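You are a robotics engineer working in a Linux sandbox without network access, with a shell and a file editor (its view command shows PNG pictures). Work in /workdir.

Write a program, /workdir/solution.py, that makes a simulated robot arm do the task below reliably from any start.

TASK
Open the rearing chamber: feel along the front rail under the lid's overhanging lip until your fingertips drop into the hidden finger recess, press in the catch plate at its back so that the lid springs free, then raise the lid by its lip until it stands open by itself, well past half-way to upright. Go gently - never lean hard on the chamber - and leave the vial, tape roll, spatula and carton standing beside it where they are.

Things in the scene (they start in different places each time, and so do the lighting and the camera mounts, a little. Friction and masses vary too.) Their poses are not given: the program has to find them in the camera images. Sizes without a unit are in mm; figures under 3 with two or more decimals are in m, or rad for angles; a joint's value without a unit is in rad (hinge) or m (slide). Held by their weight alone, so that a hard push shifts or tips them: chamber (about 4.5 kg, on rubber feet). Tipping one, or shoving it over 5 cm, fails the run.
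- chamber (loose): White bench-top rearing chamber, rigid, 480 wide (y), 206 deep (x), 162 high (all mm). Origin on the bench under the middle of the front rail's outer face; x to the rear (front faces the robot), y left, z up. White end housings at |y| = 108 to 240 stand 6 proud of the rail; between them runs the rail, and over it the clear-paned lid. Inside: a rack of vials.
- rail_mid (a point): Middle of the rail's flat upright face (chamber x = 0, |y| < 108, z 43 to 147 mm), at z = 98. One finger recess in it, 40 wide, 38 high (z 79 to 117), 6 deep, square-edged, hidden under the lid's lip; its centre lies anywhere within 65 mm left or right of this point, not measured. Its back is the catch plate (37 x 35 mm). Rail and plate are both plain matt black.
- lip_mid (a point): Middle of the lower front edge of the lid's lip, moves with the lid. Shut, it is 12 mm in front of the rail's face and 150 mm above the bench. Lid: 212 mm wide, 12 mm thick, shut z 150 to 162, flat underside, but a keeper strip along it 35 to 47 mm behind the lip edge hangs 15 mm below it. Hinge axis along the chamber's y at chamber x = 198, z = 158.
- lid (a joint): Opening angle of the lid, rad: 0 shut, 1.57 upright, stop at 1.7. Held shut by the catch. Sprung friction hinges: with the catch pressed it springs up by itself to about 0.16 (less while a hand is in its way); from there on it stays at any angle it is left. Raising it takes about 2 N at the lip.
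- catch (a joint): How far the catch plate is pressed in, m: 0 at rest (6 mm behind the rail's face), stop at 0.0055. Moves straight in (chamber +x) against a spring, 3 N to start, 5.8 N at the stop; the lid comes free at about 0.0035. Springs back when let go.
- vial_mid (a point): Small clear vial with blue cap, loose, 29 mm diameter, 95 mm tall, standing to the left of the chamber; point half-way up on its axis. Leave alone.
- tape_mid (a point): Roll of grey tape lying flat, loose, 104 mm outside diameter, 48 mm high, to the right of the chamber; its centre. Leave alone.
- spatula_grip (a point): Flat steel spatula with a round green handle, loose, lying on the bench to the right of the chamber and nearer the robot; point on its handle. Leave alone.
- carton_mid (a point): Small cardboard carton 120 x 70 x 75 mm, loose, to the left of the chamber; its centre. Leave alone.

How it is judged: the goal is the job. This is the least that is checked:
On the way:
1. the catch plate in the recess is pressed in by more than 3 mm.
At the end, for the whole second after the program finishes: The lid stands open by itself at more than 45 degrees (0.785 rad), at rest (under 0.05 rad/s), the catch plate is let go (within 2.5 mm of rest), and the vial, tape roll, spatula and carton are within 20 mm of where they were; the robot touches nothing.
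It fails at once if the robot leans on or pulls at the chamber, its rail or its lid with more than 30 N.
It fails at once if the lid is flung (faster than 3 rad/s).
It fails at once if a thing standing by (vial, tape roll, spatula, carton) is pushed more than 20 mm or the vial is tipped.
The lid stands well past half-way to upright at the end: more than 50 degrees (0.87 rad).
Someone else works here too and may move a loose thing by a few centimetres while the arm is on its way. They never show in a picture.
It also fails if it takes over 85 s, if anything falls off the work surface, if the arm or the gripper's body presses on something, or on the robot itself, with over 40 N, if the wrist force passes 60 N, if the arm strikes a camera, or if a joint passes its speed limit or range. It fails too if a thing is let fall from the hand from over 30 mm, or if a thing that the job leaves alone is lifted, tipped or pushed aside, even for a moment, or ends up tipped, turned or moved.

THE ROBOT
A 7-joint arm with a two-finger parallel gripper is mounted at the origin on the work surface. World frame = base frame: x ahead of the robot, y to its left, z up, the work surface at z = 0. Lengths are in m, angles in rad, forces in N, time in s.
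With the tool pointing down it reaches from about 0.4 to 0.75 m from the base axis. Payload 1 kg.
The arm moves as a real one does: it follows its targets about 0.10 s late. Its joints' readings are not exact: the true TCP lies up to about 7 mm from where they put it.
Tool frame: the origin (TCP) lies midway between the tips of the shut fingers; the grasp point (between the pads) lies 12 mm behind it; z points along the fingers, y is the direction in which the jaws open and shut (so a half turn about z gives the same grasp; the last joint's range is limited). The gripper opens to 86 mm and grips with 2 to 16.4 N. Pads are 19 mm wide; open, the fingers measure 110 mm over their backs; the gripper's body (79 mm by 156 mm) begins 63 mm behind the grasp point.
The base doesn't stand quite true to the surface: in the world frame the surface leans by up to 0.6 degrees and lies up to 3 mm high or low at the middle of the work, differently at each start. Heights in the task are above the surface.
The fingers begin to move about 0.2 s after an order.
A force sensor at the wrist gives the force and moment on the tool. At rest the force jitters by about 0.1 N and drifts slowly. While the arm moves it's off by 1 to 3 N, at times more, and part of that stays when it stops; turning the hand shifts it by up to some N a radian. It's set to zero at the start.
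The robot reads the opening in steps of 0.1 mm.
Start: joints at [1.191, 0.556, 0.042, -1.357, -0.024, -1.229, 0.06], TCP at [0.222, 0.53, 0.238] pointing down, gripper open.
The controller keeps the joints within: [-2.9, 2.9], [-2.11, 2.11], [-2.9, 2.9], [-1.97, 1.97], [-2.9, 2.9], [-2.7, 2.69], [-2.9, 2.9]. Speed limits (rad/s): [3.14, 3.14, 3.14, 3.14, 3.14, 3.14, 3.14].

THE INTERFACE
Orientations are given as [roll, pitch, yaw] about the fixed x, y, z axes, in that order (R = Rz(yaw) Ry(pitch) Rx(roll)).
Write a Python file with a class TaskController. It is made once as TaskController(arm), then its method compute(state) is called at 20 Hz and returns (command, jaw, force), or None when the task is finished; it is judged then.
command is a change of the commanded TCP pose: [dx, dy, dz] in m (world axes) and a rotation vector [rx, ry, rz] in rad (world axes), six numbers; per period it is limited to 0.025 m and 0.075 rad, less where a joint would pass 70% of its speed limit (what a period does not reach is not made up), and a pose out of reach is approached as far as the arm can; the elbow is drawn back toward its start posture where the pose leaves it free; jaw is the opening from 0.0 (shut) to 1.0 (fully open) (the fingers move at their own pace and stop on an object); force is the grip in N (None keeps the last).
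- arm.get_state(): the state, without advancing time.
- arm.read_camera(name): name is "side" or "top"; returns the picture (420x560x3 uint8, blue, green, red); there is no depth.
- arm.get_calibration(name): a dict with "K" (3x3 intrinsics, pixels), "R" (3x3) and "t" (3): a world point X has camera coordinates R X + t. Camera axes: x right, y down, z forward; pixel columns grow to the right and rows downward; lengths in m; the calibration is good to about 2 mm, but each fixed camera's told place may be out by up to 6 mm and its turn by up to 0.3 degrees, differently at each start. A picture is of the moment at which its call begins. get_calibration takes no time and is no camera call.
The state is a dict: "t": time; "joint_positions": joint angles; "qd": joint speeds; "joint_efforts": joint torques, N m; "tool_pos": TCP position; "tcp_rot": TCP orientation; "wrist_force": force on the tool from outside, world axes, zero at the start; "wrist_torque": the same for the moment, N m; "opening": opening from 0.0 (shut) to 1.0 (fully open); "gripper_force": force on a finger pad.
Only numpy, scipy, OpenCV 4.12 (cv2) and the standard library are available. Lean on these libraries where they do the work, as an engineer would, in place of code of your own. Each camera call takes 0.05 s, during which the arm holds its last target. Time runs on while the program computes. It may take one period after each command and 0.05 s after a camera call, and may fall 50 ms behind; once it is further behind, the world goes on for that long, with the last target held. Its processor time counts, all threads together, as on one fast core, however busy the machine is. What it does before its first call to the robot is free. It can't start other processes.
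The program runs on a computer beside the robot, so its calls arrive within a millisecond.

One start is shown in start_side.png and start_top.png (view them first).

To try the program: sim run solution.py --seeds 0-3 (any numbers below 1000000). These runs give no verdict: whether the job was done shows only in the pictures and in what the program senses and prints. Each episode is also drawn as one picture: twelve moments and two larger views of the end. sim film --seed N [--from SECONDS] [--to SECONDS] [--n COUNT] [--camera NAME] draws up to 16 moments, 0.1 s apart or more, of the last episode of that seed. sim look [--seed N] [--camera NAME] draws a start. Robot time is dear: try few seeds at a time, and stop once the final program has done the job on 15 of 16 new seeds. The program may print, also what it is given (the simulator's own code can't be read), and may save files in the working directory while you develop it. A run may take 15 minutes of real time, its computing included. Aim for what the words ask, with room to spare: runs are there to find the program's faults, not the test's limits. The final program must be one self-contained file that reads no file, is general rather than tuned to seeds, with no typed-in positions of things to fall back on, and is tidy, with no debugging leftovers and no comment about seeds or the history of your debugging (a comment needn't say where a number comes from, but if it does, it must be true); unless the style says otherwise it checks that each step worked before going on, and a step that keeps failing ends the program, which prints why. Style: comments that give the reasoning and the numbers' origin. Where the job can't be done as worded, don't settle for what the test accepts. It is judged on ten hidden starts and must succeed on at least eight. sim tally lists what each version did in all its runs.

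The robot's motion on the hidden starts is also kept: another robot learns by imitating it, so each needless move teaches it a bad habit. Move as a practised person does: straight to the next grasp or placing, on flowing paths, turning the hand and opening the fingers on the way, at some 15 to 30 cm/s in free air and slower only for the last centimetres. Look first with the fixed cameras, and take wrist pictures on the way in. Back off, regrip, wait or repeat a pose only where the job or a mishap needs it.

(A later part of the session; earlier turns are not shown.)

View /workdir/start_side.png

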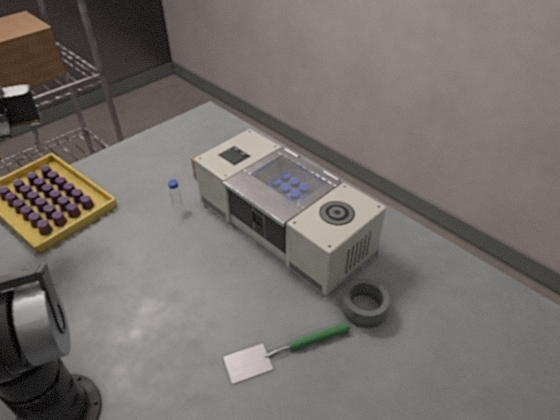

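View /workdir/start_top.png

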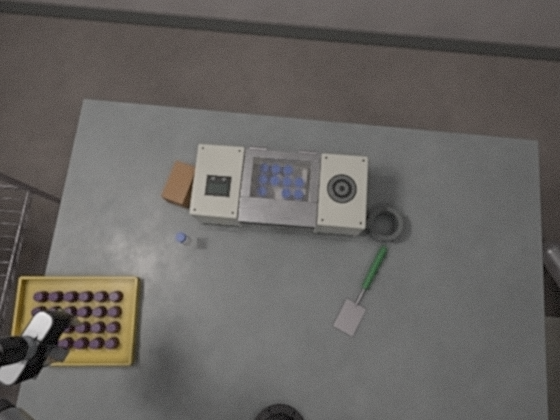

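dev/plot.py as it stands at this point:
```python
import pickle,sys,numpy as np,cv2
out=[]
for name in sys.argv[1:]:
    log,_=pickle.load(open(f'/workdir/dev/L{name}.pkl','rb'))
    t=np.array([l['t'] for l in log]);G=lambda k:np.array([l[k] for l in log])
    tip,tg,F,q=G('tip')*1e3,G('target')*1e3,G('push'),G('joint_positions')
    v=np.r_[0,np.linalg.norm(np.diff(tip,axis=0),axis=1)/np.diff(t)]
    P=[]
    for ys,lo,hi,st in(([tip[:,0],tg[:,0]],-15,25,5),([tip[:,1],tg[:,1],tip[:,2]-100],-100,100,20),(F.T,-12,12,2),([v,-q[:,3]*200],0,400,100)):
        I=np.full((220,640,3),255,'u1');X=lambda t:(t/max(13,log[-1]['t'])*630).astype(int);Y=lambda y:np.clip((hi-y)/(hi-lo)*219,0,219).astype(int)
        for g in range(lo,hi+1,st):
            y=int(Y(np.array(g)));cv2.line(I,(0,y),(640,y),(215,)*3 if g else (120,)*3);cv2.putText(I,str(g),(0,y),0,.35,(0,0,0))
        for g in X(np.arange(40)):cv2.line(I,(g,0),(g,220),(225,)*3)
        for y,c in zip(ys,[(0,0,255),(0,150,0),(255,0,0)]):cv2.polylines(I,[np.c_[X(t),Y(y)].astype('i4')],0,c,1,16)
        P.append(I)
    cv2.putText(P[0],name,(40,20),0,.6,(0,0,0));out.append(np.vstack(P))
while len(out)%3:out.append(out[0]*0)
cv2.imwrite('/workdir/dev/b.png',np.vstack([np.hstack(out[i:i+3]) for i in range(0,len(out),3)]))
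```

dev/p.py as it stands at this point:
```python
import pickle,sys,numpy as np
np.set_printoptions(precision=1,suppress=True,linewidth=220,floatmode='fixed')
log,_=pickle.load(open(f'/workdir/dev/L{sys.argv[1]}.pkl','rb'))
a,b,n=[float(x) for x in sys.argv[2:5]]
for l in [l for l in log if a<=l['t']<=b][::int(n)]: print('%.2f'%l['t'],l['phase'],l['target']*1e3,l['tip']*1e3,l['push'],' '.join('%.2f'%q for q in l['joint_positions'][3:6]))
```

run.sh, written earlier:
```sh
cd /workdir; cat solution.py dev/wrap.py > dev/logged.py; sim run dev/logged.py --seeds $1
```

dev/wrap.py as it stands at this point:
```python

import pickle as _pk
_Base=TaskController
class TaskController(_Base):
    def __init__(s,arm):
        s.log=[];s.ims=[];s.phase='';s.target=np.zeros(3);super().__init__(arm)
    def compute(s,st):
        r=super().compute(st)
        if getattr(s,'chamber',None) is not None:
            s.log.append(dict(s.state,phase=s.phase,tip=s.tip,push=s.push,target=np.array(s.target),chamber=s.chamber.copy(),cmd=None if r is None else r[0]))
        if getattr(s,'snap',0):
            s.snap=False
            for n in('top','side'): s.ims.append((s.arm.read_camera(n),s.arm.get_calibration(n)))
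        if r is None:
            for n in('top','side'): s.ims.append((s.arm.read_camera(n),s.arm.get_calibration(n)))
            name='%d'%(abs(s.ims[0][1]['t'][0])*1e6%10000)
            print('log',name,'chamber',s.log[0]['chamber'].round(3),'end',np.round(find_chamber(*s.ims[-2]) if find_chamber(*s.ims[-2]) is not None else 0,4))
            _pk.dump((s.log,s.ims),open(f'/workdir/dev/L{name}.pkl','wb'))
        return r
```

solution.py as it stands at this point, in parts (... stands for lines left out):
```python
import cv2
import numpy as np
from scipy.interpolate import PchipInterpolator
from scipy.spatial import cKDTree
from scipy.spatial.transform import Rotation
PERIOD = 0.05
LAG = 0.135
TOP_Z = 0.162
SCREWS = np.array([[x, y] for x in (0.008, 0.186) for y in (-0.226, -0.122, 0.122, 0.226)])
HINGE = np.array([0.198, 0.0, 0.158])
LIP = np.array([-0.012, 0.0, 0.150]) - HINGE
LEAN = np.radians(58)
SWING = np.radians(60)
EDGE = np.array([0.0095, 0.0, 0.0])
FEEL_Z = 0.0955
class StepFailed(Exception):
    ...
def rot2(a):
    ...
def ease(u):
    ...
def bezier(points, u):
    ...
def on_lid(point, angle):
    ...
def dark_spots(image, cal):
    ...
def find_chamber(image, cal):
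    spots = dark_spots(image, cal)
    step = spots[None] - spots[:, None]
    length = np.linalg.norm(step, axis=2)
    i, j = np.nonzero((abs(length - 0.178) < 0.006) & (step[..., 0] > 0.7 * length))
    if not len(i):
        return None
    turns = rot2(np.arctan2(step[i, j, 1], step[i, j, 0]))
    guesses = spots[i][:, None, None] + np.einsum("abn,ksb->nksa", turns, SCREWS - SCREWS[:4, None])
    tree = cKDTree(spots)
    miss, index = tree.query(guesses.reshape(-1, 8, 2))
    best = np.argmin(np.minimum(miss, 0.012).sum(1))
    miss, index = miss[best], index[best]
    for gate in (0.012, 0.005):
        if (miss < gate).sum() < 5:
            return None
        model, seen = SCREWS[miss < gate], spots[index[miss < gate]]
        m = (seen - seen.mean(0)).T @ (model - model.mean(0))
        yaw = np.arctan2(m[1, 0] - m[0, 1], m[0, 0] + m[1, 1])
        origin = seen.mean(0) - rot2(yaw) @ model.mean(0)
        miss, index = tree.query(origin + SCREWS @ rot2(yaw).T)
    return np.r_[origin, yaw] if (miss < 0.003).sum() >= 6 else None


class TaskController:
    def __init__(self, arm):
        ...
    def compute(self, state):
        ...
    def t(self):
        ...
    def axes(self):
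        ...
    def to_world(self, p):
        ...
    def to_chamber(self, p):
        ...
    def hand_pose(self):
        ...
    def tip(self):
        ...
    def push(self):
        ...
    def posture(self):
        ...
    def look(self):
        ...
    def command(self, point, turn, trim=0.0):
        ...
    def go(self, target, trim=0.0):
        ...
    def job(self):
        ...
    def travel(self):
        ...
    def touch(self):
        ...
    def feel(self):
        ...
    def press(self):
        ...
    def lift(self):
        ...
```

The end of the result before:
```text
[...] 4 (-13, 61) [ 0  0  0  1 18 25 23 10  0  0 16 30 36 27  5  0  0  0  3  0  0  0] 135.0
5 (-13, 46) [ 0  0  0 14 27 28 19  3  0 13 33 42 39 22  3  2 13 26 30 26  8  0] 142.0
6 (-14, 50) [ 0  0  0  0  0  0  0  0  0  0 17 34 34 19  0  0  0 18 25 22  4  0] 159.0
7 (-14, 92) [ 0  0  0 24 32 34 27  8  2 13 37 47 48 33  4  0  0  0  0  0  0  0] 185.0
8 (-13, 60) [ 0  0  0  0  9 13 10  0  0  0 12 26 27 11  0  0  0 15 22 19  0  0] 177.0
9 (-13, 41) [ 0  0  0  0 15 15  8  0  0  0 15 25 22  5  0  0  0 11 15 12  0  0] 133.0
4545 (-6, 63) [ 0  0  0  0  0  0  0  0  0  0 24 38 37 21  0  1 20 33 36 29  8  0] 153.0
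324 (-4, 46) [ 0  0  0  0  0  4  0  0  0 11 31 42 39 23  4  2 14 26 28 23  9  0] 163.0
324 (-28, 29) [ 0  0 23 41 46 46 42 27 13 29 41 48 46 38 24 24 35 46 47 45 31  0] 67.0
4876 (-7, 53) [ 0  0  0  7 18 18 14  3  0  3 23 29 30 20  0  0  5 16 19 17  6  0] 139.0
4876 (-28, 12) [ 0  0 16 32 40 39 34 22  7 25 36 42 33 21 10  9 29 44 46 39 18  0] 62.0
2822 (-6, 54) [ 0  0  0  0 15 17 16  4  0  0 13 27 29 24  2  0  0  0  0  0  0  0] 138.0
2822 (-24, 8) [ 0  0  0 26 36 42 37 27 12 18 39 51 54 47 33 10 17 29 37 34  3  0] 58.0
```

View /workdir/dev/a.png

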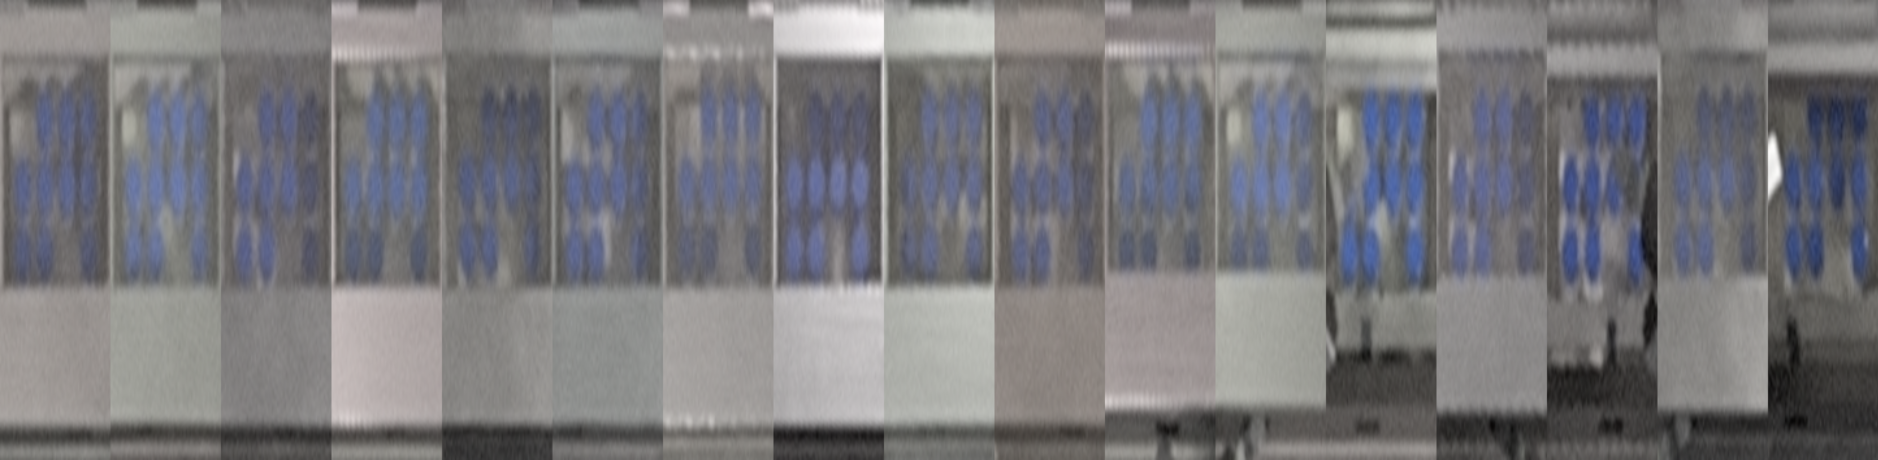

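```bash
cd /workdir; cat > solution.py <<'E'
"""Open the rearing chamber: feel for the recess, press the catch, raise the lid.

The top camera gives the chamber's pose to about a centimetre; the rail's face
and the recess are then found by touch.  All of it is done with the shut
fingertips in one hand posture.  Units are m, rad, N, s.  Unless they are called
world points, points are in the chamber's frame (x into it, y left, z up).
"""
import cv2
import numpy as np
from scipy.interpolate import PchipInterpolator
from scipy.spatial import cKDTree
from scipy.spatial.transform import Rotation

# --- The chamber, from the task description ---
TOP_Z = 0.162
HINGE = np.array([0.198, 0.0, 0.158])
LIP = np.array([-0.012, 0.0, 0.150]) - HINGE
RECESS_Z = 0.098
RECESS_DEPTH = 0.006
PRESSED_DEPTH = RECESS_DEPTH + 0.0055   # plate at its stop, behind the rail's face
RECESS_REACH = 0.065 + 0.020            # no part of the recess lies further out in y
SPRUNG_ANGLE = 0.16
OPEN_ANGLE = np.radians(70)             # 20 degrees more than is asked

# --- The chamber, measured in top pictures projected onto the plane z = TOP_Z ---
SCREWS = np.array([[x, y] for x in (0.008, 0.186) for y in (-0.226, -0.122, 0.122, 0.226)])
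SPRUNG_LIP_X = -0.010                   # the lip shows at -13.5 mm shut, about -6 mm sprung
CAP_ROWS_X = (0.070, 0.106, 0.137)      # the rack's three rows of blue caps
PLAN_X = np.arange(-0.025, 0.150, 0.001)
PLAN_Y = np.arange(-0.085, 0.085, 0.002)

# --- The hand's posture ---
# The elbow cannot fold far enough to point the hand squarely at so near a rail,
# and a hand steep enough to reach it from above would foul the lip.  So the
# hand leans LEAN away from the rail's normal, in a direction SWING to the side
# of straight up.  At this lean the gripper's body stays in front of the lip with
# the plate fully pressed; at this swing it stays clear of the vial.
LEAN = np.radians(58)
SWING = np.radians(55)
# The "tip" is the middle of the shut fingertips' leading edge: half the 19 mm
# pad width from the TCP, on the side where the gripper's body is thin.
TIP_IN_TOOL = np.array([0.0095, 0.0, 0.0])
# Pressed 10 mm in, the slanted fingers fill a patch of the recess's mouth whose
# centre lies 2.8 mm above the tip.  That leaves 6 mm of play up and down.
FEEL_Z = RECESS_Z - 0.0028
# The fingers' flank rides down over the recess's rim: travel per unit of depth.
RIM_RAMP = np.tan(LEAN) * np.sin(SWING)
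# The plate can be pressed home from 15 to 25 mm past where the tip starts to sink.
PAST_RIM = 0.020

# --- Motion and forces ---
PERIOD = 0.05
LAG = 0.135                             # measured, from a command to the reading of that pose
MAX_STEP, MAX_TURN = 0.0245, 0.074      # just inside what one period accepts
CRUISE = 0.28
STANDOFF = 0.024                        # camera and arm errors can add up to some 15 mm
FEEL_SPEED = 0.025
FEEL_FORCE = 3.0                        # friction is near 1: more makes the tips stick and jump
PRESS_FORCE = 7.5                       # the plate's spring gives 5.8 N at its stop
FORCE_LIMIT = 15.0                      # the chamber was measured to slide at about 18 N
GRIP_FORCE = 12.0
ATTEMPTS = 3


class StepFailed(Exception):
    """A step did not have the effect it should have had."""


def rot2(angle):
    return np.array([[np.cos(angle), -np.sin(angle)], [np.sin(angle), np.cos(angle)]])


def bezier(points, u):
    points = np.array(points)
    while len(points) > 1:
        points = (1 - u) * points[:-1] + u * points[1:]
    return points[0]


def top_plane(cal):
    """Homography from world (x, y) at the height of the chamber's top to pixels."""
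    return cal["K"] @ np.c_[cal["R"][:, :2], cal["R"][:, 2] * TOP_Z + cal["t"]]


def dark_spots(image, cal):
    """World (x, y) of small spots darker than all around them, taken to lie at TOP_Z."""
    # In log brightness the contrast threshold does not depend on the lighting.
    grey = np.log(cv2.cvtColor(image, cv2.COLOR_BGR2GRAY).astype(np.float32) + 10)
    s = cv2.GaussianBlur(grey, (0, 0), 0.8)
    ring = cv2.circle(np.zeros((7, 7), np.uint8), (3, 3), 3, 1, 1)
    spot = (s == cv2.erode(s, np.ones((3, 3), np.uint8))) & (cv2.erode(s, ring) - s > 0.03)
    v, u = np.array(np.nonzero(spot[1:-1, 1:-1])) + 1
    # A parabola through the neighbours gives the centre to a fraction of a pixel.
    du = 0.5 * (s[v, u - 1] - s[v, u + 1]) / (s[v, u - 1] + s[v, u + 1] - 2 * s[v, u] + 1e-6)
    dv = 0.5 * (s[v - 1, u] - s[v + 1, u]) / (s[v - 1, u] + s[v + 1, u] - 2 * s[v, u] + 1e-6)
    p = np.linalg.solve(top_plane(cal), np.array([u + du, v + dv, np.ones(len(u))]))
    p = (p[:2] / p[2]).T
    return p[(p[:, 0] > 0.3) & (np.hypot(*p.T) < 1.1)]      # the bench ahead of the robot


def find_chamber(image, cal):
    """World (x, y, yaw) of the chamber from the screws in its top, or None."""
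    spots = dark_spots(image, cal)
    # Any two spots as far apart as a front and a rear screw, and pointing away
    # from the robot, suggest four poses.  The one that explains most spots wins.
    step = spots[None] - spots[:, None]
    length = np.linalg.norm(step, axis=2)
    i, j = np.nonzero((abs(length - np.ptp(SCREWS[:, 0])) < 0.006) & (step[..., 0] > 0.7 * length))
    if not len(i):
        return None
    turns = rot2(np.arctan2(step[i, j, 1], step[i, j, 0]))
    guesses = spots[i][:, None, None] + np.einsum("abn,ksb->nksa", turns, SCREWS - SCREWS[:4, None])
    tree = cKDTree(spots)
    miss, index = tree.query(guesses.reshape(-1, len(SCREWS), 2))
    best = np.argmin(np.minimum(miss, 0.012).sum(1))
    miss, index = miss[best], index[best]
    # Rigid least-squares fit.  Four screws could be either housing, so five are needed.
    for gate in (0.012, 0.005):
        if (miss < gate).sum() < 5:
            return None
        model, seen = SCREWS[miss < gate], spots[index[miss < gate]]
        m = (seen - seen.mean(0)).T @ (model - model.mean(0))
        yaw = np.arctan2(m[1, 0] - m[0, 1], m[0, 0] + m[1, 1])
        origin = seen.mean(0) - rot2(yaw) @ model.mean(0)
        miss, index = tree.query(origin + SCREWS @ rot2(yaw).T)
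    return np.r_[origin, yaw] if (miss < 0.003).sum() >= 5 else None


def plan_view(image, cal, chamber):
    """The place of the shut lid, resampled with rows PLAN_X and columns PLAN_Y."""
    grid = np.stack(np.meshgrid(PLAN_X, PLAN_Y, indexing="ij"), -1) @ rot2(chamber[2]).T + chamber[:2]
    pixels = cv2.perspectiveTransform(grid, top_plane(cal)).astype(np.float32)
    return cv2.remap(image, pixels, None, cv2.INTER_CUBIC).astype(np.float32)


def lid_has_sprung(plan):
    """Whether the step from the black rail up to the lighter lid has moved back."""
    profile = np.median(plan[PLAN_X < 0.012].mean(2), axis=1)
    return PLAN_X[2 + np.argmax(profile[4:] - profile[:-4])] > SPRUNG_LIP_X


def lid_stands_open(plan, shut_plan):
    """Whether the lid's opaque front strip has passed behind the whole rack.

    Seen from the top camera the strip covers first the black top of the rail and
    then each row of caps in turn; it uncovers the last at about 60 degrees.
    """
    strip = (PLAN_X > 0.005) & (PLAN_X < 0.030)
    rail_bare = np.median(plan[strip]) < 0.75 * np.median(shut_plan[strip])
    blue = plan[..., 0] > 1.25 * plan[..., 2] + 5
    return rail_bare and all(blue[abs(PLAN_X - x) < 0.004].mean() > 0.06 for x in CAP_ROWS_X)


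class TaskController:
    """Each step of the job is a generator that yields one command per period."""

    def __init__(self, arm):
        self.arm = arm
        self.steps = self.job()
        self.state = None
        self.chamber = None             # world (x, y, yaw)
        self.shut_plan = None           # plan view of the lid as it was at the start
        self.side = 0                   # +1: the hand comes from the left, -1: from the right
        self.tcp = self.turn = None     # the arm's commanded world pose, as far as it is known
        self.sent = []                  # the last few (time, TCP position, orientation) asked for
        self.target = np.zeros(3)       # where the tip was last asked to be
        self.force_zero = np.zeros(3)
        self.rail = 0.0                 # x of the rail's face as felt
        self.press_y = 0.0              # y at which the tip fits the recess

    def compute(self, state):
        self.state = state
        command = next(self.steps, None)
        return None if command is None else (command, 0.0, GRIP_FORCE)

    # --- Sensing ---

    @property
    def t(self):
        return self.state["t"]

    @property
    def axes(self):
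        return Rotation.from_euler("z", self.chamber[2])

    @property
    def tip(self):
        return self.axes.inv().apply(self.hand_pose()[0] - np.r_[self.chamber[:2], 0.0])

    @property
    def push(self):
        """The force of the hand on the chamber."""
        return self.axes.inv().apply(self.force_zero - self.state["wrist_force"])

    def to_world(self, point):
        return self.axes.apply(point) + np.r_[self.chamber[:2], 0.0]

    def hand_pose(self):
        """World position of the tip and orientation of the hand, as read."""
        turn = Rotation.from_euler("xyz", self.state["tcp_rot"])
        return self.state["tool_pos"] + turn.apply(TIP_IN_TOOL), turn

    def picture(self):
        image = self.arm.read_camera("top")
        self.state = self.arm.get_state()
        return image, self.arm.get_calibration("top")

    def check_force(self, doing):
        force = np.linalg.norm(self.push)
        if force > FORCE_LIMIT:
            raise StepFailed(f"met {force:.0f} N while {doing}")

    # --- Commanding ---

    def posture(self):
        return (self.axes * Rotation.from_euler("x", -self.side * SWING)
                * Rotation.from_euler("xyz", [np.pi, LEAN - np.pi / 2, 0.0]))

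    def command(self, point, turn, trim=False):
        """The change of pose that sends the tip to a world point.

        The arm's commanded pose cannot be read, and differs from the sum of the
        commands by the sag at the start and by whatever the arm could not follow.
        In free air `trim` takes a tenth of that difference out each period.
        """
        tcp = point - turn.apply(TIP_IN_TOOL)
        self.sent = self.sent[-7:] + [(self.t, tcp, turn)]
        if trim and len(self.sent) > 4:
            times, places, turns = zip(*self.sent)
            due = self.t - LAG
            place = np.array([np.interp(due, times, c) for c in np.transpose(places)])
            twist = turns[np.argmin(abs(np.array(times) - due))] * self.hand_pose()[1].inv()
            self.tcp = self.tcp - 0.1 * (place - self.state["tool_pos"])
            self.turn = Rotation.from_rotvec(-0.1 * twist.as_rotvec()) * self.turn
        move, spin = tcp - self.tcp, (turn * self.turn.inv()).as_rotvec()
        share = 1 / max(1.0, np.linalg.norm(move) / MAX_STEP, np.linalg.norm(spin) / MAX_TURN)
        self.tcp = self.tcp + share * move
        self.turn = Rotation.from_rotvec(share * spin) * self.turn
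        return share * np.r_[move, spin]

    def go(self, target, trim=False):
        self.target = np.array(target, float)
        return self.command(self.to_world(self.target), self.posture(), trim)

    def glide(self, times, points, doing=None):
        """Take the tip smoothly through timed points; with `doing`, watch the force."""
        path = PchipInterpolator([0.0, *times], [self.target, *points])
        start = self.t
        while self.t - start < times[-1] - PERIOD / 2:
            if doing:
                self.check_force(doing)
            yield self.go(path(min(self.t - start + PERIOD, times[-1])))

    # --- The job ---

    def job(self):
        self.tcp, self.turn = self.state["tool_pos"].copy(), self.hand_pose()[1]
        if not self.locate():
            print("Stopped: the chamber was not found in the top picture.")
            return
        # A later attempt feels a little lower or higher, in case the height was at fault.
        for attempt, height in enumerate(FEEL_Z + np.array([0.0, -0.006, 0.006]), 1):
            try:
                yield from self.travel(height)
                yield from self.touch_rail()
                yield from self.feel_for_recess()
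                yield from self.press_catch()
                yield from self.raise_lid()
                print("The lid stands open.")
                return
            except StepFailed as why:
                print(f"Attempt {attempt} failed: {why}.")
                yield from self.back_off()
        print("Stopped: the lid could not be opened.")

    def locate(self):
        for _ in range(ATTEMPTS):
            picture = self.picture()
            self.chamber = find_chamber(*picture)
            if self.chamber is not None:
                self.shut_plan = plan_view(*picture, self.chamber)
                # Come from the side that puts the wrist further from the base.  By
                # the arm's kinematics the two are equal at a skew of about -0.04.
                skew = self.chamber[2] - np.arctan2(self.chamber[1], self.chamber[0])
                self.side = 1 if skew < -0.04 else -1
                return True
        return False

    def travel(self, height):
        """One curve to just short of the rail's end, turning the hand on the way.

        The curve keeps high until it has passed the vial and comes down in front
        of the lip.  Pictures on the way catch a chamber that has been moved.
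        """
        start, turn = self.hand_pose()
        goal = np.array([-STANDOFF, self.side * RECESS_REACH, height])
        looks = [0.20, 0.07, 0.005]     # path still to go at each picture
        seen = self.chamber
        u, speed, remaining = 0.0, 0.0, np.inf
        knots = np.linspace(0.0, 1.0, 21)
        while looks or u < 1.0 or not np.allclose(seen, self.chamber):
            self.check_force("moving to the rail")
            if looks and remaining < looks[0]:
                looks.pop(0)
                pose = find_chamber(*self.picture())
                seen = seen if pose is None else pose
            slew = np.array([0.1, 0.1, 0.4]) * PERIOD       # a new pose is taken up gradually
            self.chamber = self.chamber + np.clip(seen - self.chamber, -slew, slew)

            end = self.to_world(goal)
            curve = [start, start + (end - start) * [0.6, 0.3, 0.0],
                     self.to_world(goal + [-0.04, 0.0, 0.10]), end]
            chords = np.linalg.norm(np.diff([bezier(curve, k) for k in knots], axis=0), axis=1)
            along = np.r_[0.0, np.cumsum(chords)]
            done = np.interp(u, knots, along)
            remaining = along[-1] - done
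            # Speed up at 0.6 m/s2 and brake at 0.3 m/s2, down to the speed of the touch.
            speed = min(CRUISE, speed + 0.6 * PERIOD, np.sqrt(2 * 0.3 * remaining + 0.02 ** 2))
            u = np.interp(done + speed * PERIOD, along, knots)
            spin = (self.posture() * turn.inv()).as_rotvec()
            yield self.command(bezier(curve, u), Rotation.from_rotvec(u * spin) * turn, trim=True)
        self.target = goal

    def touch_rail(self):
        """Creep in until the tip meets the rail."""
        # The sensor's offset depends on posture and motion, so it is taken afresh
        # here, over the first 9 mm, where the rail cannot be yet.
        readings = []
        for _ in range(8):
            self.check_force("nearing the rail")
            readings.append(self.state["wrist_force"])
            yield self.go(self.target + [0.022 * PERIOD, 0.0, 0.0], trim=True)
        self.force_zero = np.median(readings[-5:], axis=0)
        # The arm gives only 0.2 mm per N or so, and stops 0.1 s late: hence 16 mm/s.
        while self.push[0] < 2.0:
            if self.target[0] > STANDOFF:
                raise StepFailed("the rail is not where it was seen")
            yield self.go(self.target + [0.016 * PERIOD, 0.0, 0.0])
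        self.rail = self.target[0] = self.tip[0]

    def feel_for_recess(self):
        """Slide along the rail under a light force until the tip drops in."""
        ahead = -self.side              # sign of y in the direction of sliding
        rest_x, rim, last_y = self.target[0], self.tip[1], self.tip[1]
        while True:
            self.check_force("sliding along the rail")
            (x, y, _), force = self.tip, self.push[0]
            depth = x - self.rail
            trail = ahead * (self.target[1] - y)        # how far friction holds the tip back
            if depth > 0.0025:
                self.press_y = rim + ahead * PAST_RIM
                return
            if depth < -0.0035 or trail > 0.025:
                # Climbing or held fast: the first touch was on the plate already, and
                # this is the recess's far wall, about 8 mm past the place to press.
                self.rail -= RECESS_DEPTH
                self.press_y = y - ahead * 0.008
                return
            if ahead * y > RECESS_REACH:
                raise StepFailed("no recess was felt along the rail")
            if force > 1.5:
                rim = y - ahead * max(depth, 0.0) * RIM_RAMP
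                # Follow a slight slant of the rail, but not the drop into the recess.
                slant = 0.04 * abs(y - last_y)
                self.rail += np.clip(depth, -slant, slant)
            last_y = y
            # Force control.  The hand is stiffest along its slanted fingers, so a tip
            # held back by friction digs in: ease off in step with the trail.  A tip
            # that has begun to sink is followed in more quickly.
            sinking = force < 1.0 and depth > 0.0004
            rest_x += (0.0012 * (FEEL_FORCE - force) + 0.010 * sinking) * PERIOD
            yield self.go([rest_x - 0.1 * trail, self.target[1] + ahead * FEEL_SPEED * PERIOD, self.target[2]])

    def press_catch(self):
        """Press the plate home; if the fingers catch on an edge, shift and press again."""
        height = self.target[2]
        yield from self.press_at(self.press_y, height)
        # A finger wedged under the upper edge pushes upward, so then try lower first.
        away = -0.006 if self.push[2] > 0 else 0.006
        for onward, up in ((0.002, away), (0.002, -away), (-0.005, 0.0)):
            if self.lid_is_free():
                break
            place = [self.rail + 0.003, self.press_y - self.side * onward, height + up]
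            yield from self.glide([0.3, 0.6], [[place[0], *self.target[1:]], place])
            yield from self.press_at(*place[1:])
        else:
            if not self.lid_is_free():
                raise StepFailed("the catch could not be pressed far enough")
        # The plate's stop tells where the rail is, even if the first touch was on an edge.
        self.rail = min(self.rail, self.tip[0] - PRESSED_DEPTH)

    def press_at(self, y, z):
        # The target limit leaves room for the arm to yield, up to 8 mm at this force.
        while self.push[0] < PRESS_FORCE and self.target[0] < self.rail + PRESSED_DEPTH + 0.012:
            self.check_force("pressing the catch")
            across = np.clip(y - self.target[1], -0.03 * PERIOD, 0.03 * PERIOD)
            yield self.go([self.target[0] + 0.012 * PERIOD, self.target[1] + across, z])

    def lid_is_free(self):
        # The catch lets go 9.5 mm behind the rail's face.  A millimetre more than
        # that is proof enough; short of it, the camera decides.
        return (self.tip[0] - self.rail > 0.0105
                or lid_has_sprung(plan_view(*self.picture(), self.chamber)))

    def raise_lid(self):
        """Out of the recess, up under the lip, round the hinge and away, in one stroke."""
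        # Leaving a little back along the fingers keeps them off the recess's far wall.
        origin = np.array([self.rail, self.tip[1] + self.side * 0.008, 0.0])
        # Rise just off the rail, and tuck in between its top (147 mm) and the sprung
        # lip (183 mm).
        times = [0.55, 1.15, 1.45]
        points = [[-0.006, 0.0, self.target[2] + 0.004], [-0.004, 0.0, 0.152], [0.001, 0.0, 0.167]]
        # The tip rides 12 to 15 mm behind the lip's edge, well short of the keeper
        # strip at 35 mm.  The lid turns at under 1 rad/s and is slowed before the end.
        for share in (0.09, 0.22, 0.38, 0.55, 0.71, 0.85, 0.96, 1.0):
            angle = SPRUNG_ANGLE + share * (OPEN_ANGLE - SPRUNG_ANGLE)
            lip = HINGE + Rotation.from_euler("y", angle).apply(LIP)
            times.append(times[-1] + 0.23)
            points.append(lip + [0.011 - 0.005 * share, 0.0, -0.0165 + 0.002 * share])
        # Straight back leads away from both lid and keeper; then the arm comes to rest.
        clear = points[-1] + [-0.05, 0.0, 0.0]
        times += [times[-1] + 0.55, times[-1] + 0.7]
        points += [clear, clear]
        yield from self.glide(times, origin + points, "raising the lid")
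        if not lid_stands_open(plan_view(*self.picture(), self.chamber), self.shut_plan):
            raise StepFailed("the lid is not standing open")

    def back_off(self):
        """After a mishap, let go of any force and get in front of the lip."""
        self.target = self.tip
        clear = np.r_[min(self.target[0] - 0.015, -0.035), self.target[1:]]
        duration = 0.5 + np.linalg.norm(clear - self.target) / 0.2
        self.go_turn = None
        yield from self.glide([duration], [clear])
E
python3 - <<'E'
s=open('/workdir/solution.py').read()
s=s[:s.index("    def back_off")]+'''    def back_off(self):
        """After a mishap, draw straight back to in front of the lip without turning."""
        start, turn = self.hand_pose()
        distance = max(0.02, self.tip[0] + 0.035)
        periods = round((0.5 + distance / 0.2) / PERIOD)
        for share in (1 - np.cos(np.linspace(0.0, np.pi, periods))) / 2:
            yield self.command(start + self.axes.apply([-share * distance, 0.0, 0.0]), turn)
'''
s=s.replace("ATTEMPTS = 3\n","").replace("range(ATTEMPTS)","range(3)")
open('/workdir/solution.py','w').write(s)
E
cat > dev/wrap.py <<'E'

import pickle as _pk
_Base=TaskController
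class TaskController(_Base):
    def __init__(s,arm):
        s.log=[];s.ims=[];s.pics=[];super().__init__(arm)
    def picture(s):
        p=super().picture();s.pics.append(p);return p
    def compute(s,st):
        r=super().compute(st)
        g=s.steps.gi_yieldfrom
        s.log.append(dict(s.state,phase=g.__name__ if g else '',tip=s.tip,push=s.push,target=np.array(s.target),chamber=s.chamber.copy(),rail=s.rail,side=s.side,cmd=None if r is None else r[0]))
        if r is None:
            for n in('top','side'): s.ims.append((s.arm.read_camera(n),s.arm.get_calibration(n)))
            name='%d'%(abs(s.ims[0][1]['t'][0])*1e6%10000)
            P=[l for l in s.log if l['phase']=='press_catch']
            print('log',name,'side',s.side,'chamber',s.log[0]['chamber'].round(3),'moved',(s.chamber-s.log[0]['chamber']).round(3),'q4',round(min(l['joint_positions'][3] for l in s.log),2),
              'rail %.1f depth %.1f y %.0f'%(P[0]['rail']*1e3,(max(l['tip'][0] for l in P)-P[0]['rail'])*1e3,P[-1]['tip'][1]*1e3) if P else '')
            _pk.dump((s.log,s.ims,s.pics),open(f'/workdir/dev/L{name}.pkl','wb'))
        return r
E
sed -i 's/log,_=/log,*_=/' dev/p.py dev/plot.py; sh dev/run.sh 0-2
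```

```text
seed 0: ran (12.05 s)
  peaks (forces smoothed over 0.04 s; joint_speed as a share of its limit): {'wrist_N': 10.94, 'joint_speed': 0.22}
  printed:
    The lid stands open.
    log 5600 side 1 chamber [ 0.608 -0.042 -0.295] moved [-0.  0. -0.] q4 -1.65 rail -5.9 depth 12.0 y 44
seed 1: ran (13.55 s)
  peaks (forces smoothed over 0.04 s; joint_speed as a share of its limit): {'wrist_N': 9.32, 'joint_speed': 0.26}
  printed:
    The lid stands open.
    log 324 side -1 chamber [0.592 0.09  0.268] moved [-0. -0.  0.] q4 -1.75 rail 4.4 depth 11.3 y -26
seed 2: ran (13.1 s)
  peaks (forces smoothed over 0.04 s; joint_speed as a share of its limit): {'wrist_N': 11.12, 'joint_speed': 0.22}
  printed:
    The lid stands open.
    log 4876 side 1 chamber [ 0.59  -0.037 -0.247] moved [ 0.    -0.     0.001] q4 -1.73 rail -6.9 depth 12.2 y 15
seed 0 drawn, picture: /workdir/pics/film_19_0.png
seed 1 drawn, picture: /workdir/pics/film_19_1.png
seed 2 drawn, picture: /workdir/pics/film_19_2.png
3 run
```

```bash
cd /workdir; python3 dev/plot.py 5600 324 4876
```

View /workdir/dev/b.png

View /workdir/pics/film_19_0.png

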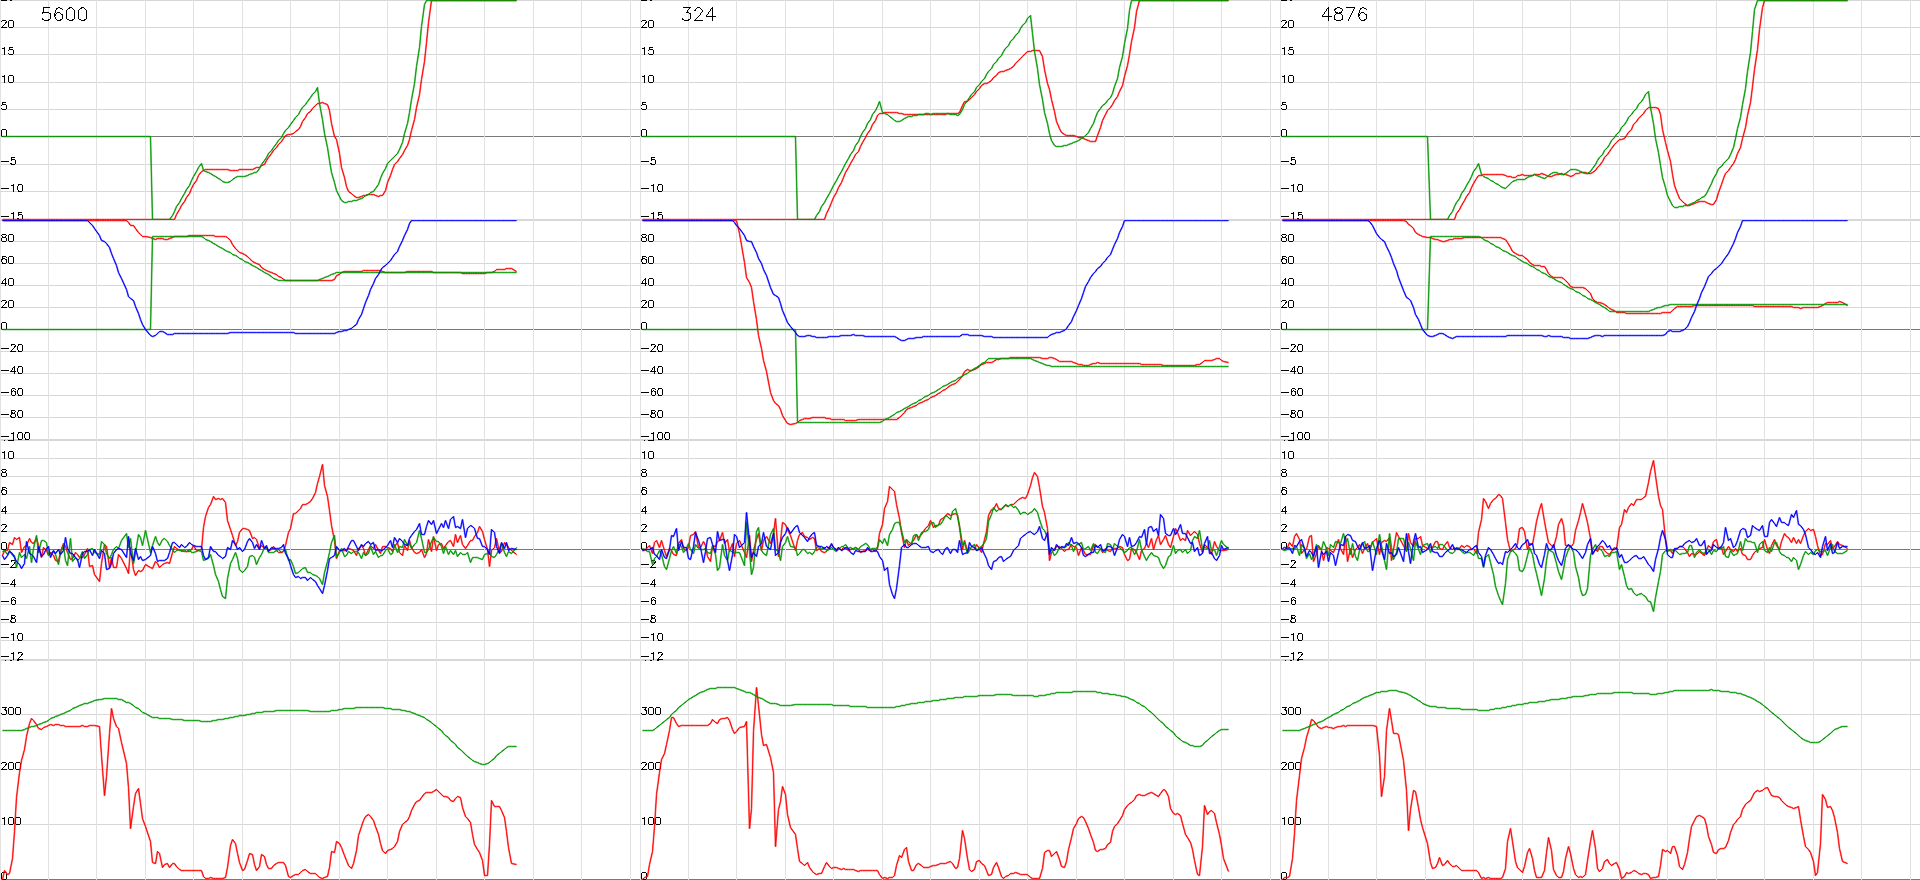

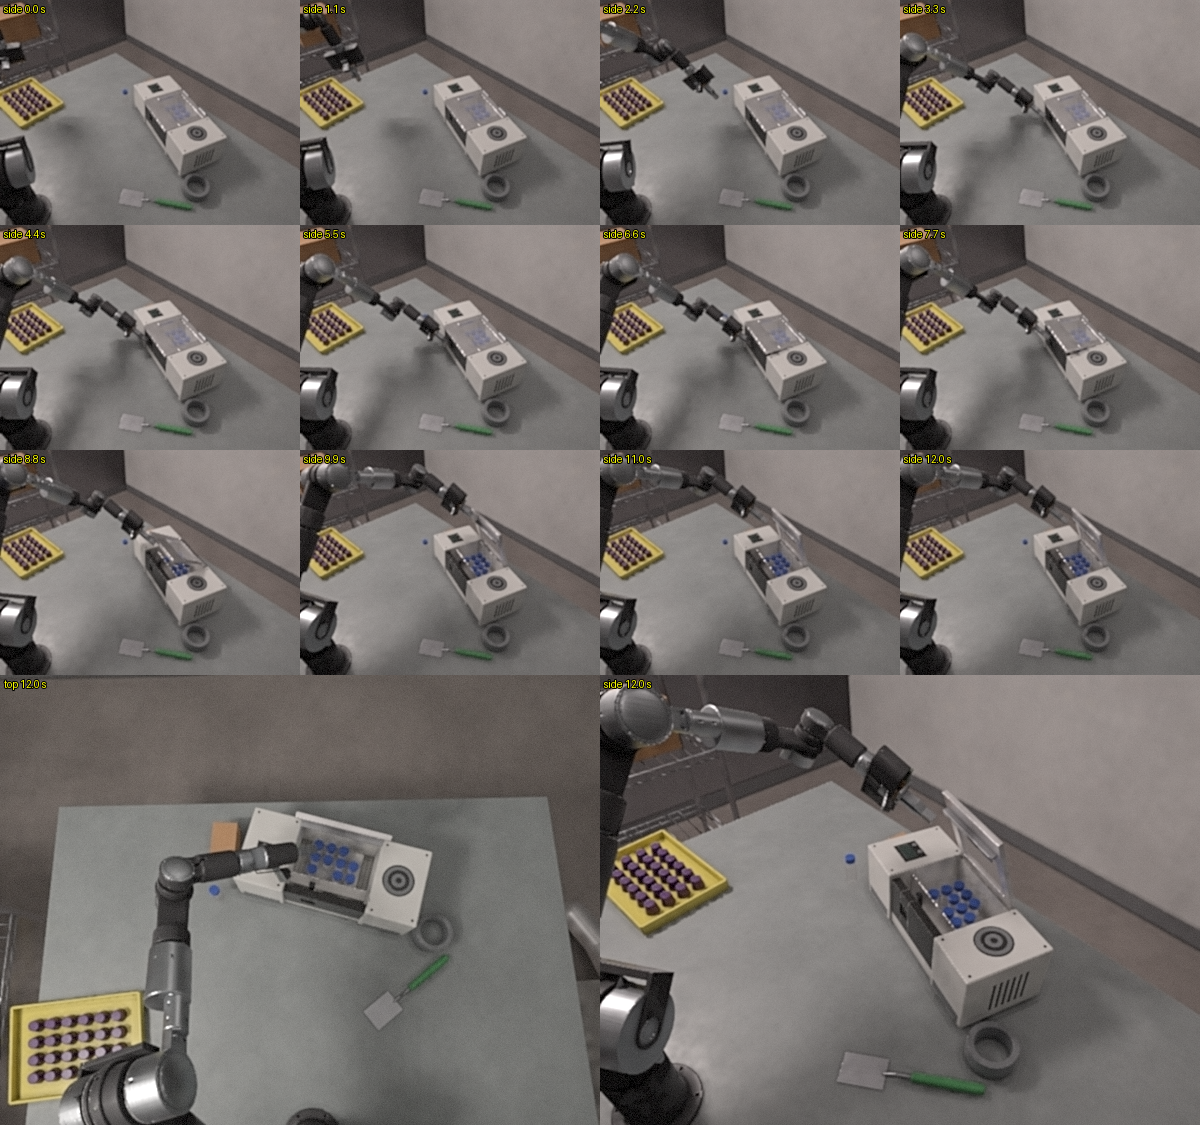

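```bash
cd /workdir; cat > dev/inj.sh <<'E'
cd /workdir; (cat solution.py dev/wrap.py; cat <<F

_B2=TaskController
_OFF=np.array([$2])
class _Arm:
    def __init__(s,a): s.a=a; s.read_camera=a.read_camera; s.get_calibration=a.get_calibration
    def get_state(s): d=s.a.get_state(); return dict(d,tool_pos=d['tool_pos']-_OFF)
class TaskController(_B2):
    def __init__(s,arm): super().__init__(_Arm(arm))
    def compute(s,d): return super().compute(dict(d,tool_pos=d['tool_pos']-_OFF))
F
) > dev/injected.py; sim run dev/injected.py --seeds $1 | grep -v 'drawn\|^1 run\|printed'; cp dev/L$3.pkl dev/L$4.pkl
E
sh dev/inj.sh 0 0,0,0.011 5600 up; sh dev/inj.sh 1 0,0,-0.011 324 down; sh dev/inj.sh 0 -0.011,-0.036,0 5600 plate; python3 dev/plot.py up down plate
```

View /workdir/dev/b.png

```text
seed 0: ran (14.55 s)
  peaks (forces smoothed over 0.04 s; joint_speed as a share of its limit): {'wrist_N': 11.61, 'joint_speed': 0.22}
    The lid stands open.
    log 5600 side 1 chamber [ 0.608 -0.042 -0.295] moved [-0.  0. -0.] q4 -1.64 rail -5.9 depth 12.2 y 43
seed 1: ran (36.2 s)
  peaks (forces smoothed over 0.04 s; joint_speed as a share of its limit): {'wrist_N': 12.36, 'joint_speed': 0.26}
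    Attempt 1 failed: no recess was felt along the rail.
    Attempt 2 failed: no recess was felt along the rail.
    The lid stands open.
    log 324 side -1 chamber [0.592 0.09  0.268] moved [-0.  0. -0.] q4 -1.95 rail 4.3 depth 11.2 y -26
seed 0: ran (21.9 s)
  peaks (forces smoothed over 0.04 s; joint_speed as a share of its limit): {'wrist_N': 16.24, 'joint_speed': 0.27}
    Attempt 1 failed: met 16 N while sliding along the rail.
    Attempt 2 failed: met 17 N while sliding along the rail.
    Attempt 3 failed: met 15 N while sliding along the rail.
    Stopped: the lid could not be opened.
    log 5600 side 1 chamber [ 0.608 -0.042 -0.295] moved [ 0.    -0.001  0.002] q4 -1.93
```

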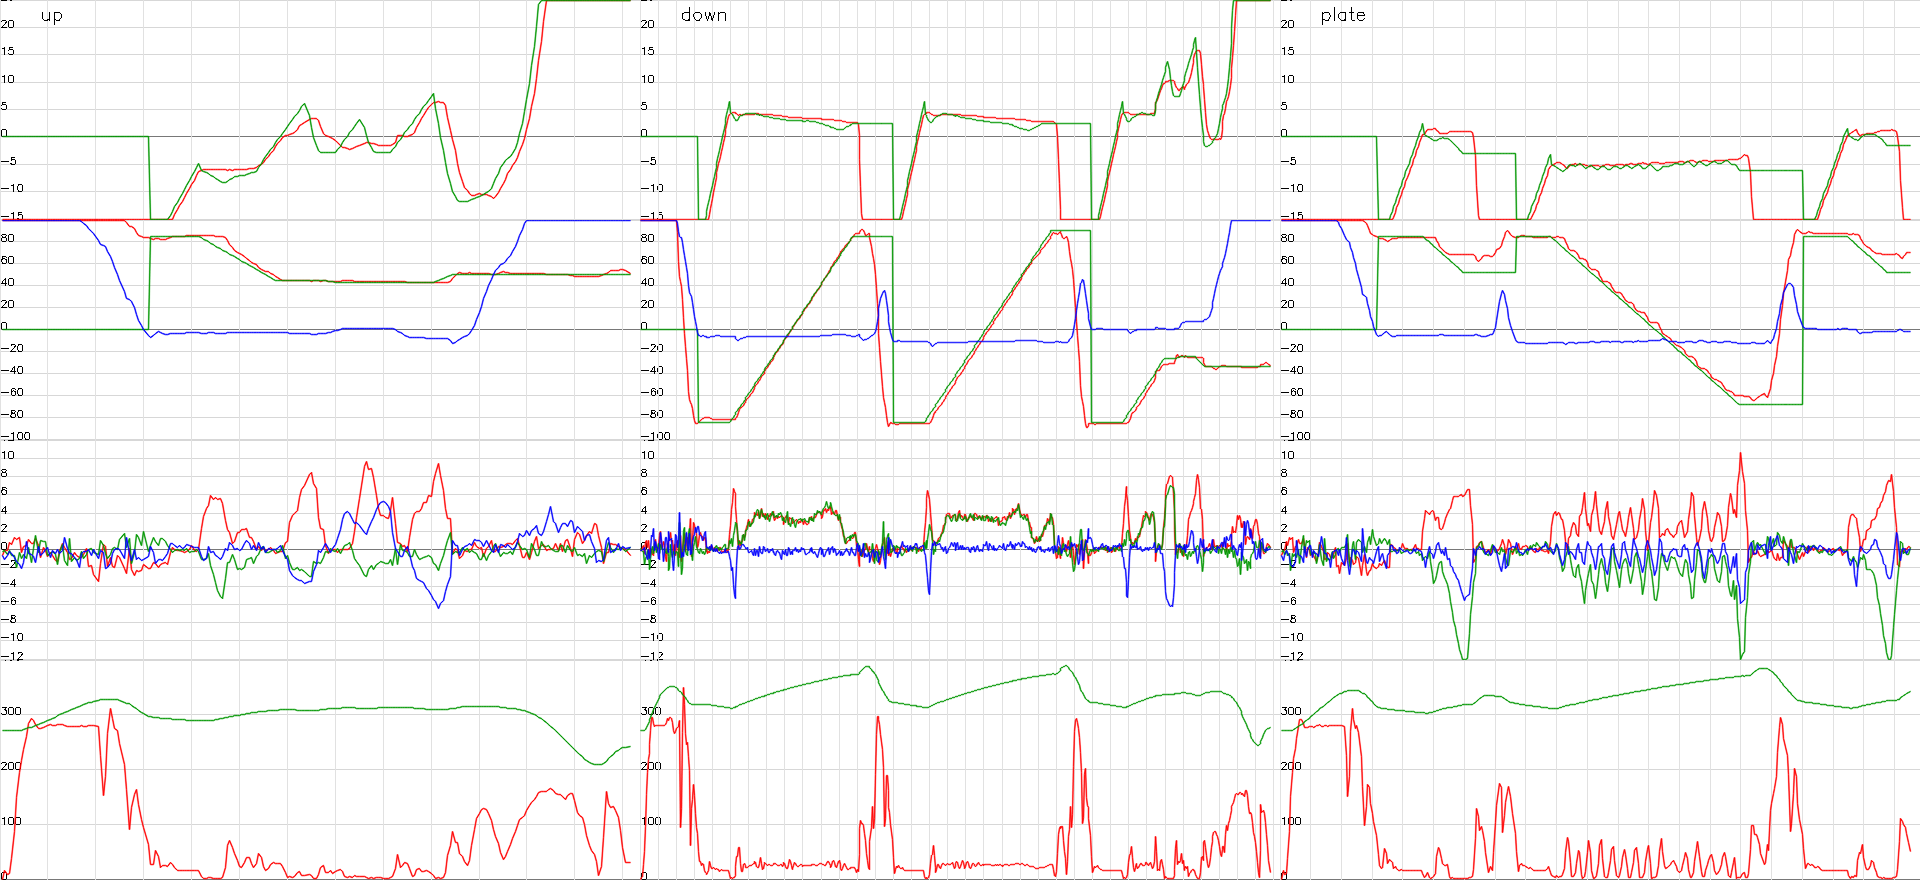

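```bash
cd /workdir; python3 - <<'E'
s=open('solution.py').read()
s=s.replace("if depth < -0.0035 or trail > 0.025:","if depth < -0.0035 or ahead * self.push[1] > WALL_FORCE:")
s=s.replace("""                self.press_y = y - ahead * 0.008
                return
""","""                self.press_y = y - ahead * 0.008
                yield from self.glide([0.5], [[self.rail + 0.003, self.press_y, self.target[2]]])
                return
""")
s=s.replace("PRESS_FORCE = 7.5 ","WALL_FORCE = 9.0                        # sliding on the rail was measured to take up to 7 N\nPRESS_FORCE = 7.5 ")
open('solution.py','w').write(s)
E
(cat solution.py; cat <<'E'
_B=TaskController
FEEL_Z+=0.010
class TaskController(_B):
    def job(s):
        s.tcp, s.turn = s.state["tool_pos"].copy(), s.hand_pose()[1]
        s.locate()
        yield from s.travel(FEEL_Z); yield from s.touch_rail(); yield from s.feel_for_recess()
        yield from s.press_at(s.press_y,FEEL_Z)
        D=(s.tip[0]-s.rail)*1e3
        print(s.side,s.chamber.round(3),'depth',D,'z',s.tip[2],'offset',110.45-.918*(D-.4)-s.tip[2]*1e3,s.push.round(1))
E
) > dev/zcal.py; sim run dev/zcal.py --seeds 3-7 | grep -v 'drawn\|printed\|peaks'; python3 dev/p.py down 28 32 2
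```

```text
seed 3: ran (8.5 s)
    -1 [ 0.574 -0.051  0.05 ] depth 5.882644595004927 z 0.10548695077944624 offset -0.07001851766077039 [ 8.4 -3.4 -0.3]
seed 4: ran (9.15 s)
    1 [ 0.614  0.002 -0.256] depth 9.554904394984662 z 0.10715250829462161 offset -5.106710529217523 [ 7.7 -4.4 -1.3]
seed 5: ran (11.45 s)
    1 [ 0.609  0.054 -0.135] depth 6.694487333171449 z 0.10536234376439477 offset -0.6906831362461503 [ 8.9 -5.6  1.1]
seed 6: ran (13.2 s)
    -1 [ 0.598 -0.03  -0.071] depth 11.669007369968737 z 0.10454938088859304 offset -4.444329654224347 [ 8.9  4.8 -3.2]
seed 7: ran (10.25 s)
    1 [ 0.6    0.069 -0.164] depth 8.314814691976235 z 0.10620754446560197 offset -3.0233443528361477 [ 8.5 -5.8 -0.9]
5 run
28.00 feel_for_recess [  4.2 -51.2 101.2] [  4.2 -57.2  99.7] [4.1 4.0 0.0] -1.64 1.01 -0.96
28.10 feel_for_recess [  4.1 -48.7 101.2] [  4.1 -54.6  99.7] [ 3.4  3.5 -0.1] -1.65 1.01 -0.95
28.20 feel_for_recess [  4.1 -46.2 101.2] [  4.3 -51.7  99.8] [3.7 3.2 0.2] -1.66 1.01 -0.95
28.30 feel_for_recess [  4.0 -43.7 101.2] [  4.3 -49.5  99.8] [3.8 4.1 0.2] -1.66 1.02 -0.94
28.40 feel_for_recess [  3.9 -41.2 101.2] [  4.3 -46.8 100.0] [3.0 3.2 0.8] -1.67 1.02 -0.94
28.50 feel_for_recess [  5.8 -38.7 101.2] [  6.2 -39.8 102.1] [-1.3  0.0 -0.3] -1.67 1.03 -0.93
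28.60 press_catch [  7.2 -36.0 101.2] [  6.8 -37.2 101.6] [0.2 0.3 0.1] -1.68 1.03 -0.93
28.70 press_catch [  8.4 -33.0 101.2] [  7.9 -37.2 100.9] [0.4 0.6 0.4] -1.68 1.03 -0.92
28.80 press_catch [  9.6 -30.0 101.2] [  8.9 -33.9 100.6] [ 0.1 -0.0 -0.4] -1.68 1.04 -0.92
28.90 press_catch [ 10.8 -27.0 101.2] [  9.8 -32.0 100.7] [ 2.4  2.3 -1.9] -1.68 1.04 -0.91
29.00 press_catch [ 12.0 -26.9 101.2] [  9.9 -31.8 100.6] [ 5.2  4.7 -4.5] -1.68 1.04 -0.91
29.10 press_catch [ 13.2 -26.9 101.2] [ 10.2 -31.6 100.5] [ 7.1  5.9 -5.4] -1.68 1.04 -0.91
29.25 press_catch [ 12.2 -26.9 101.2] [ 10.3 -31.5 100.4] [ 8.0  6.8 -6.1] -1.68 1.04 -0.91
29.35 press_catch [  9.4 -26.9 101.2] [ 10.3 -31.5 100.4] [ 8.0  6.9 -6.1] -1.68 1.04 -0.91
29.45 press_catch [  7.6 -26.9 101.2] [ 10.3 -31.4 100.4] [ 6.1  6.8 -5.3] -1.69 1.04 -0.90
29.55 press_catch [  7.3 -26.8 101.4] [  9.9 -30.2 100.5] [ 2.2  4.5 -2.5] -1.69 1.05 -0.90
29.65 press_catch [  7.3 -26.2 103.1] [  9.0 -24.0 100.8] [-0.2 -0.2  0.5] -1.70 1.05 -0.90
29.75 press_catch [  7.3 -25.4 105.7] [  8.5 -24.3 101.2] [0.2 0.1 0.2] -1.70 1.05 -0.90
29.85 press_catch [  7.9 -24.9 107.2] [  8.8 -24.9 103.5] [-0.3  0.4  0.2] -1.70 1.05 -0.90
29.95 press_catch [  9.1 -24.9 107.2] [  9.0 -23.4 106.7] [-0.2 -0.6 -0.0] -1.70 1.05 -0.91
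30.05 press_catch [ 10.3 -24.9 107.2] [  8.6 -25.2 106.2] [0.5 0.3 0.0] -1.70 1.05 -0.90
30.15 press_catch [ 11.5 -24.9 107.2] [  9.1 -23.5 107.1] [ 0.2 -0.6 -0.3] -1.70 1.05 -0.91
30.25 press_catch [ 12.7 -24.9 107.2] [  9.7 -25.5 107.2] [ 1.5 -1.1  0.2] -1.70 1.05 -0.91
30.35 press_catch [ 13.9 -24.9 107.2] [ 10.4 -25.6 107.3] [ 3.7 -0.2  0.9] -1.69 1.04 -0.91
30.45 press_catch [ 15.1 -24.9 107.2] [ 11.8 -25.6 107.3] [ 4.3 -0.6  2.1] -1.69 1.04 -0.91
30.55 press_catch [ 16.3 -24.9 107.2] [ 13.5 -25.6 107.3] [ 5.1 -0.5  1.4] -1.68 1.04 -0.91
30.65 press_catch [ 17.5 -24.9 107.2] [ 15.0 -25.5 107.2] [ 5.7 -0.2 -0.1] -1.68 1.04 -0.91
30.75 raise_lid [ 15.4 -26.0 107.2] [ 15.7 -25.5 107.2] [ 7.6  0.3 -0.7] -1.68 1.04 -0.91
30.85 raise_lid [ 10.1 -28.3 107.5] [ 15.7 -25.5 107.1] [ 7.7  0.2 -1.0] -1.68 1.04 -0.91
30.95 raise_lid [  5.4 -30.3 108.1] [ 15.1 -25.6 107.2] [ 4.5 -0.6  1.2] -1.68 1.04 -0.91
31.05 raise_lid [  1.6 -32.0 108.9] [ 11.1 -25.7 107.2] [ 3.3 -2.4  0.2] -1.69 1.04 -0.92
31.15 raise_lid [ -0.9 -33.1 110.0] [  9.2 -29.7 107.8] [-0.8  0.0  0.7] -1.69 1.04 -0.91
31.25 raise_lid [ -1.8 -33.5 111.2] [  4.4 -33.7 109.0] [-0.0 -0.1 -0.1] -1.70 1.04 -0.92
31.35 raise_lid [ -1.7 -33.5 114.3] [  1.2 -34.2 110.2] [ 0.2 -0.0 -0.1] -1.70 1.04 -0.92
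31.45 raise_lid [ -1.5 -33.5 120.4] [  0.0 -34.1 112.2] [ 0.6 -0.0  0.1] -1.71 1.04 -0.93
31.55 raise_lid [ -1.2 -33.5 128.3] [ -0.4 -34.2 117.0] [ 0.0 -0.2  0.5] -1.71 1.04 -0.93
31.65 raise_lid [ -0.8 -33.5 137.0] [ -0.5 -35.0 124.3] [0.1 0.3 0.6] -1.71 1.04 -0.94
31.75 raise_lid [ -0.4 -33.5 145.2] [ -0.4 -35.9 132.9] [ 0.4  0.2 -0.0] -1.71 1.04 -0.95
31.85 raise_lid [  0.2 -33.5 152.0] [ -0.5 -36.4 141.2] [ 0.5  0.1 -0.3] -1.71 1.03 -0.96
31.95 raise_lid [  1.5 -33.5 157.0] [ -0.4 -35.1 148.5] [ 0.3 -0.5  0.2] -1.71 1.03 -0.96
```

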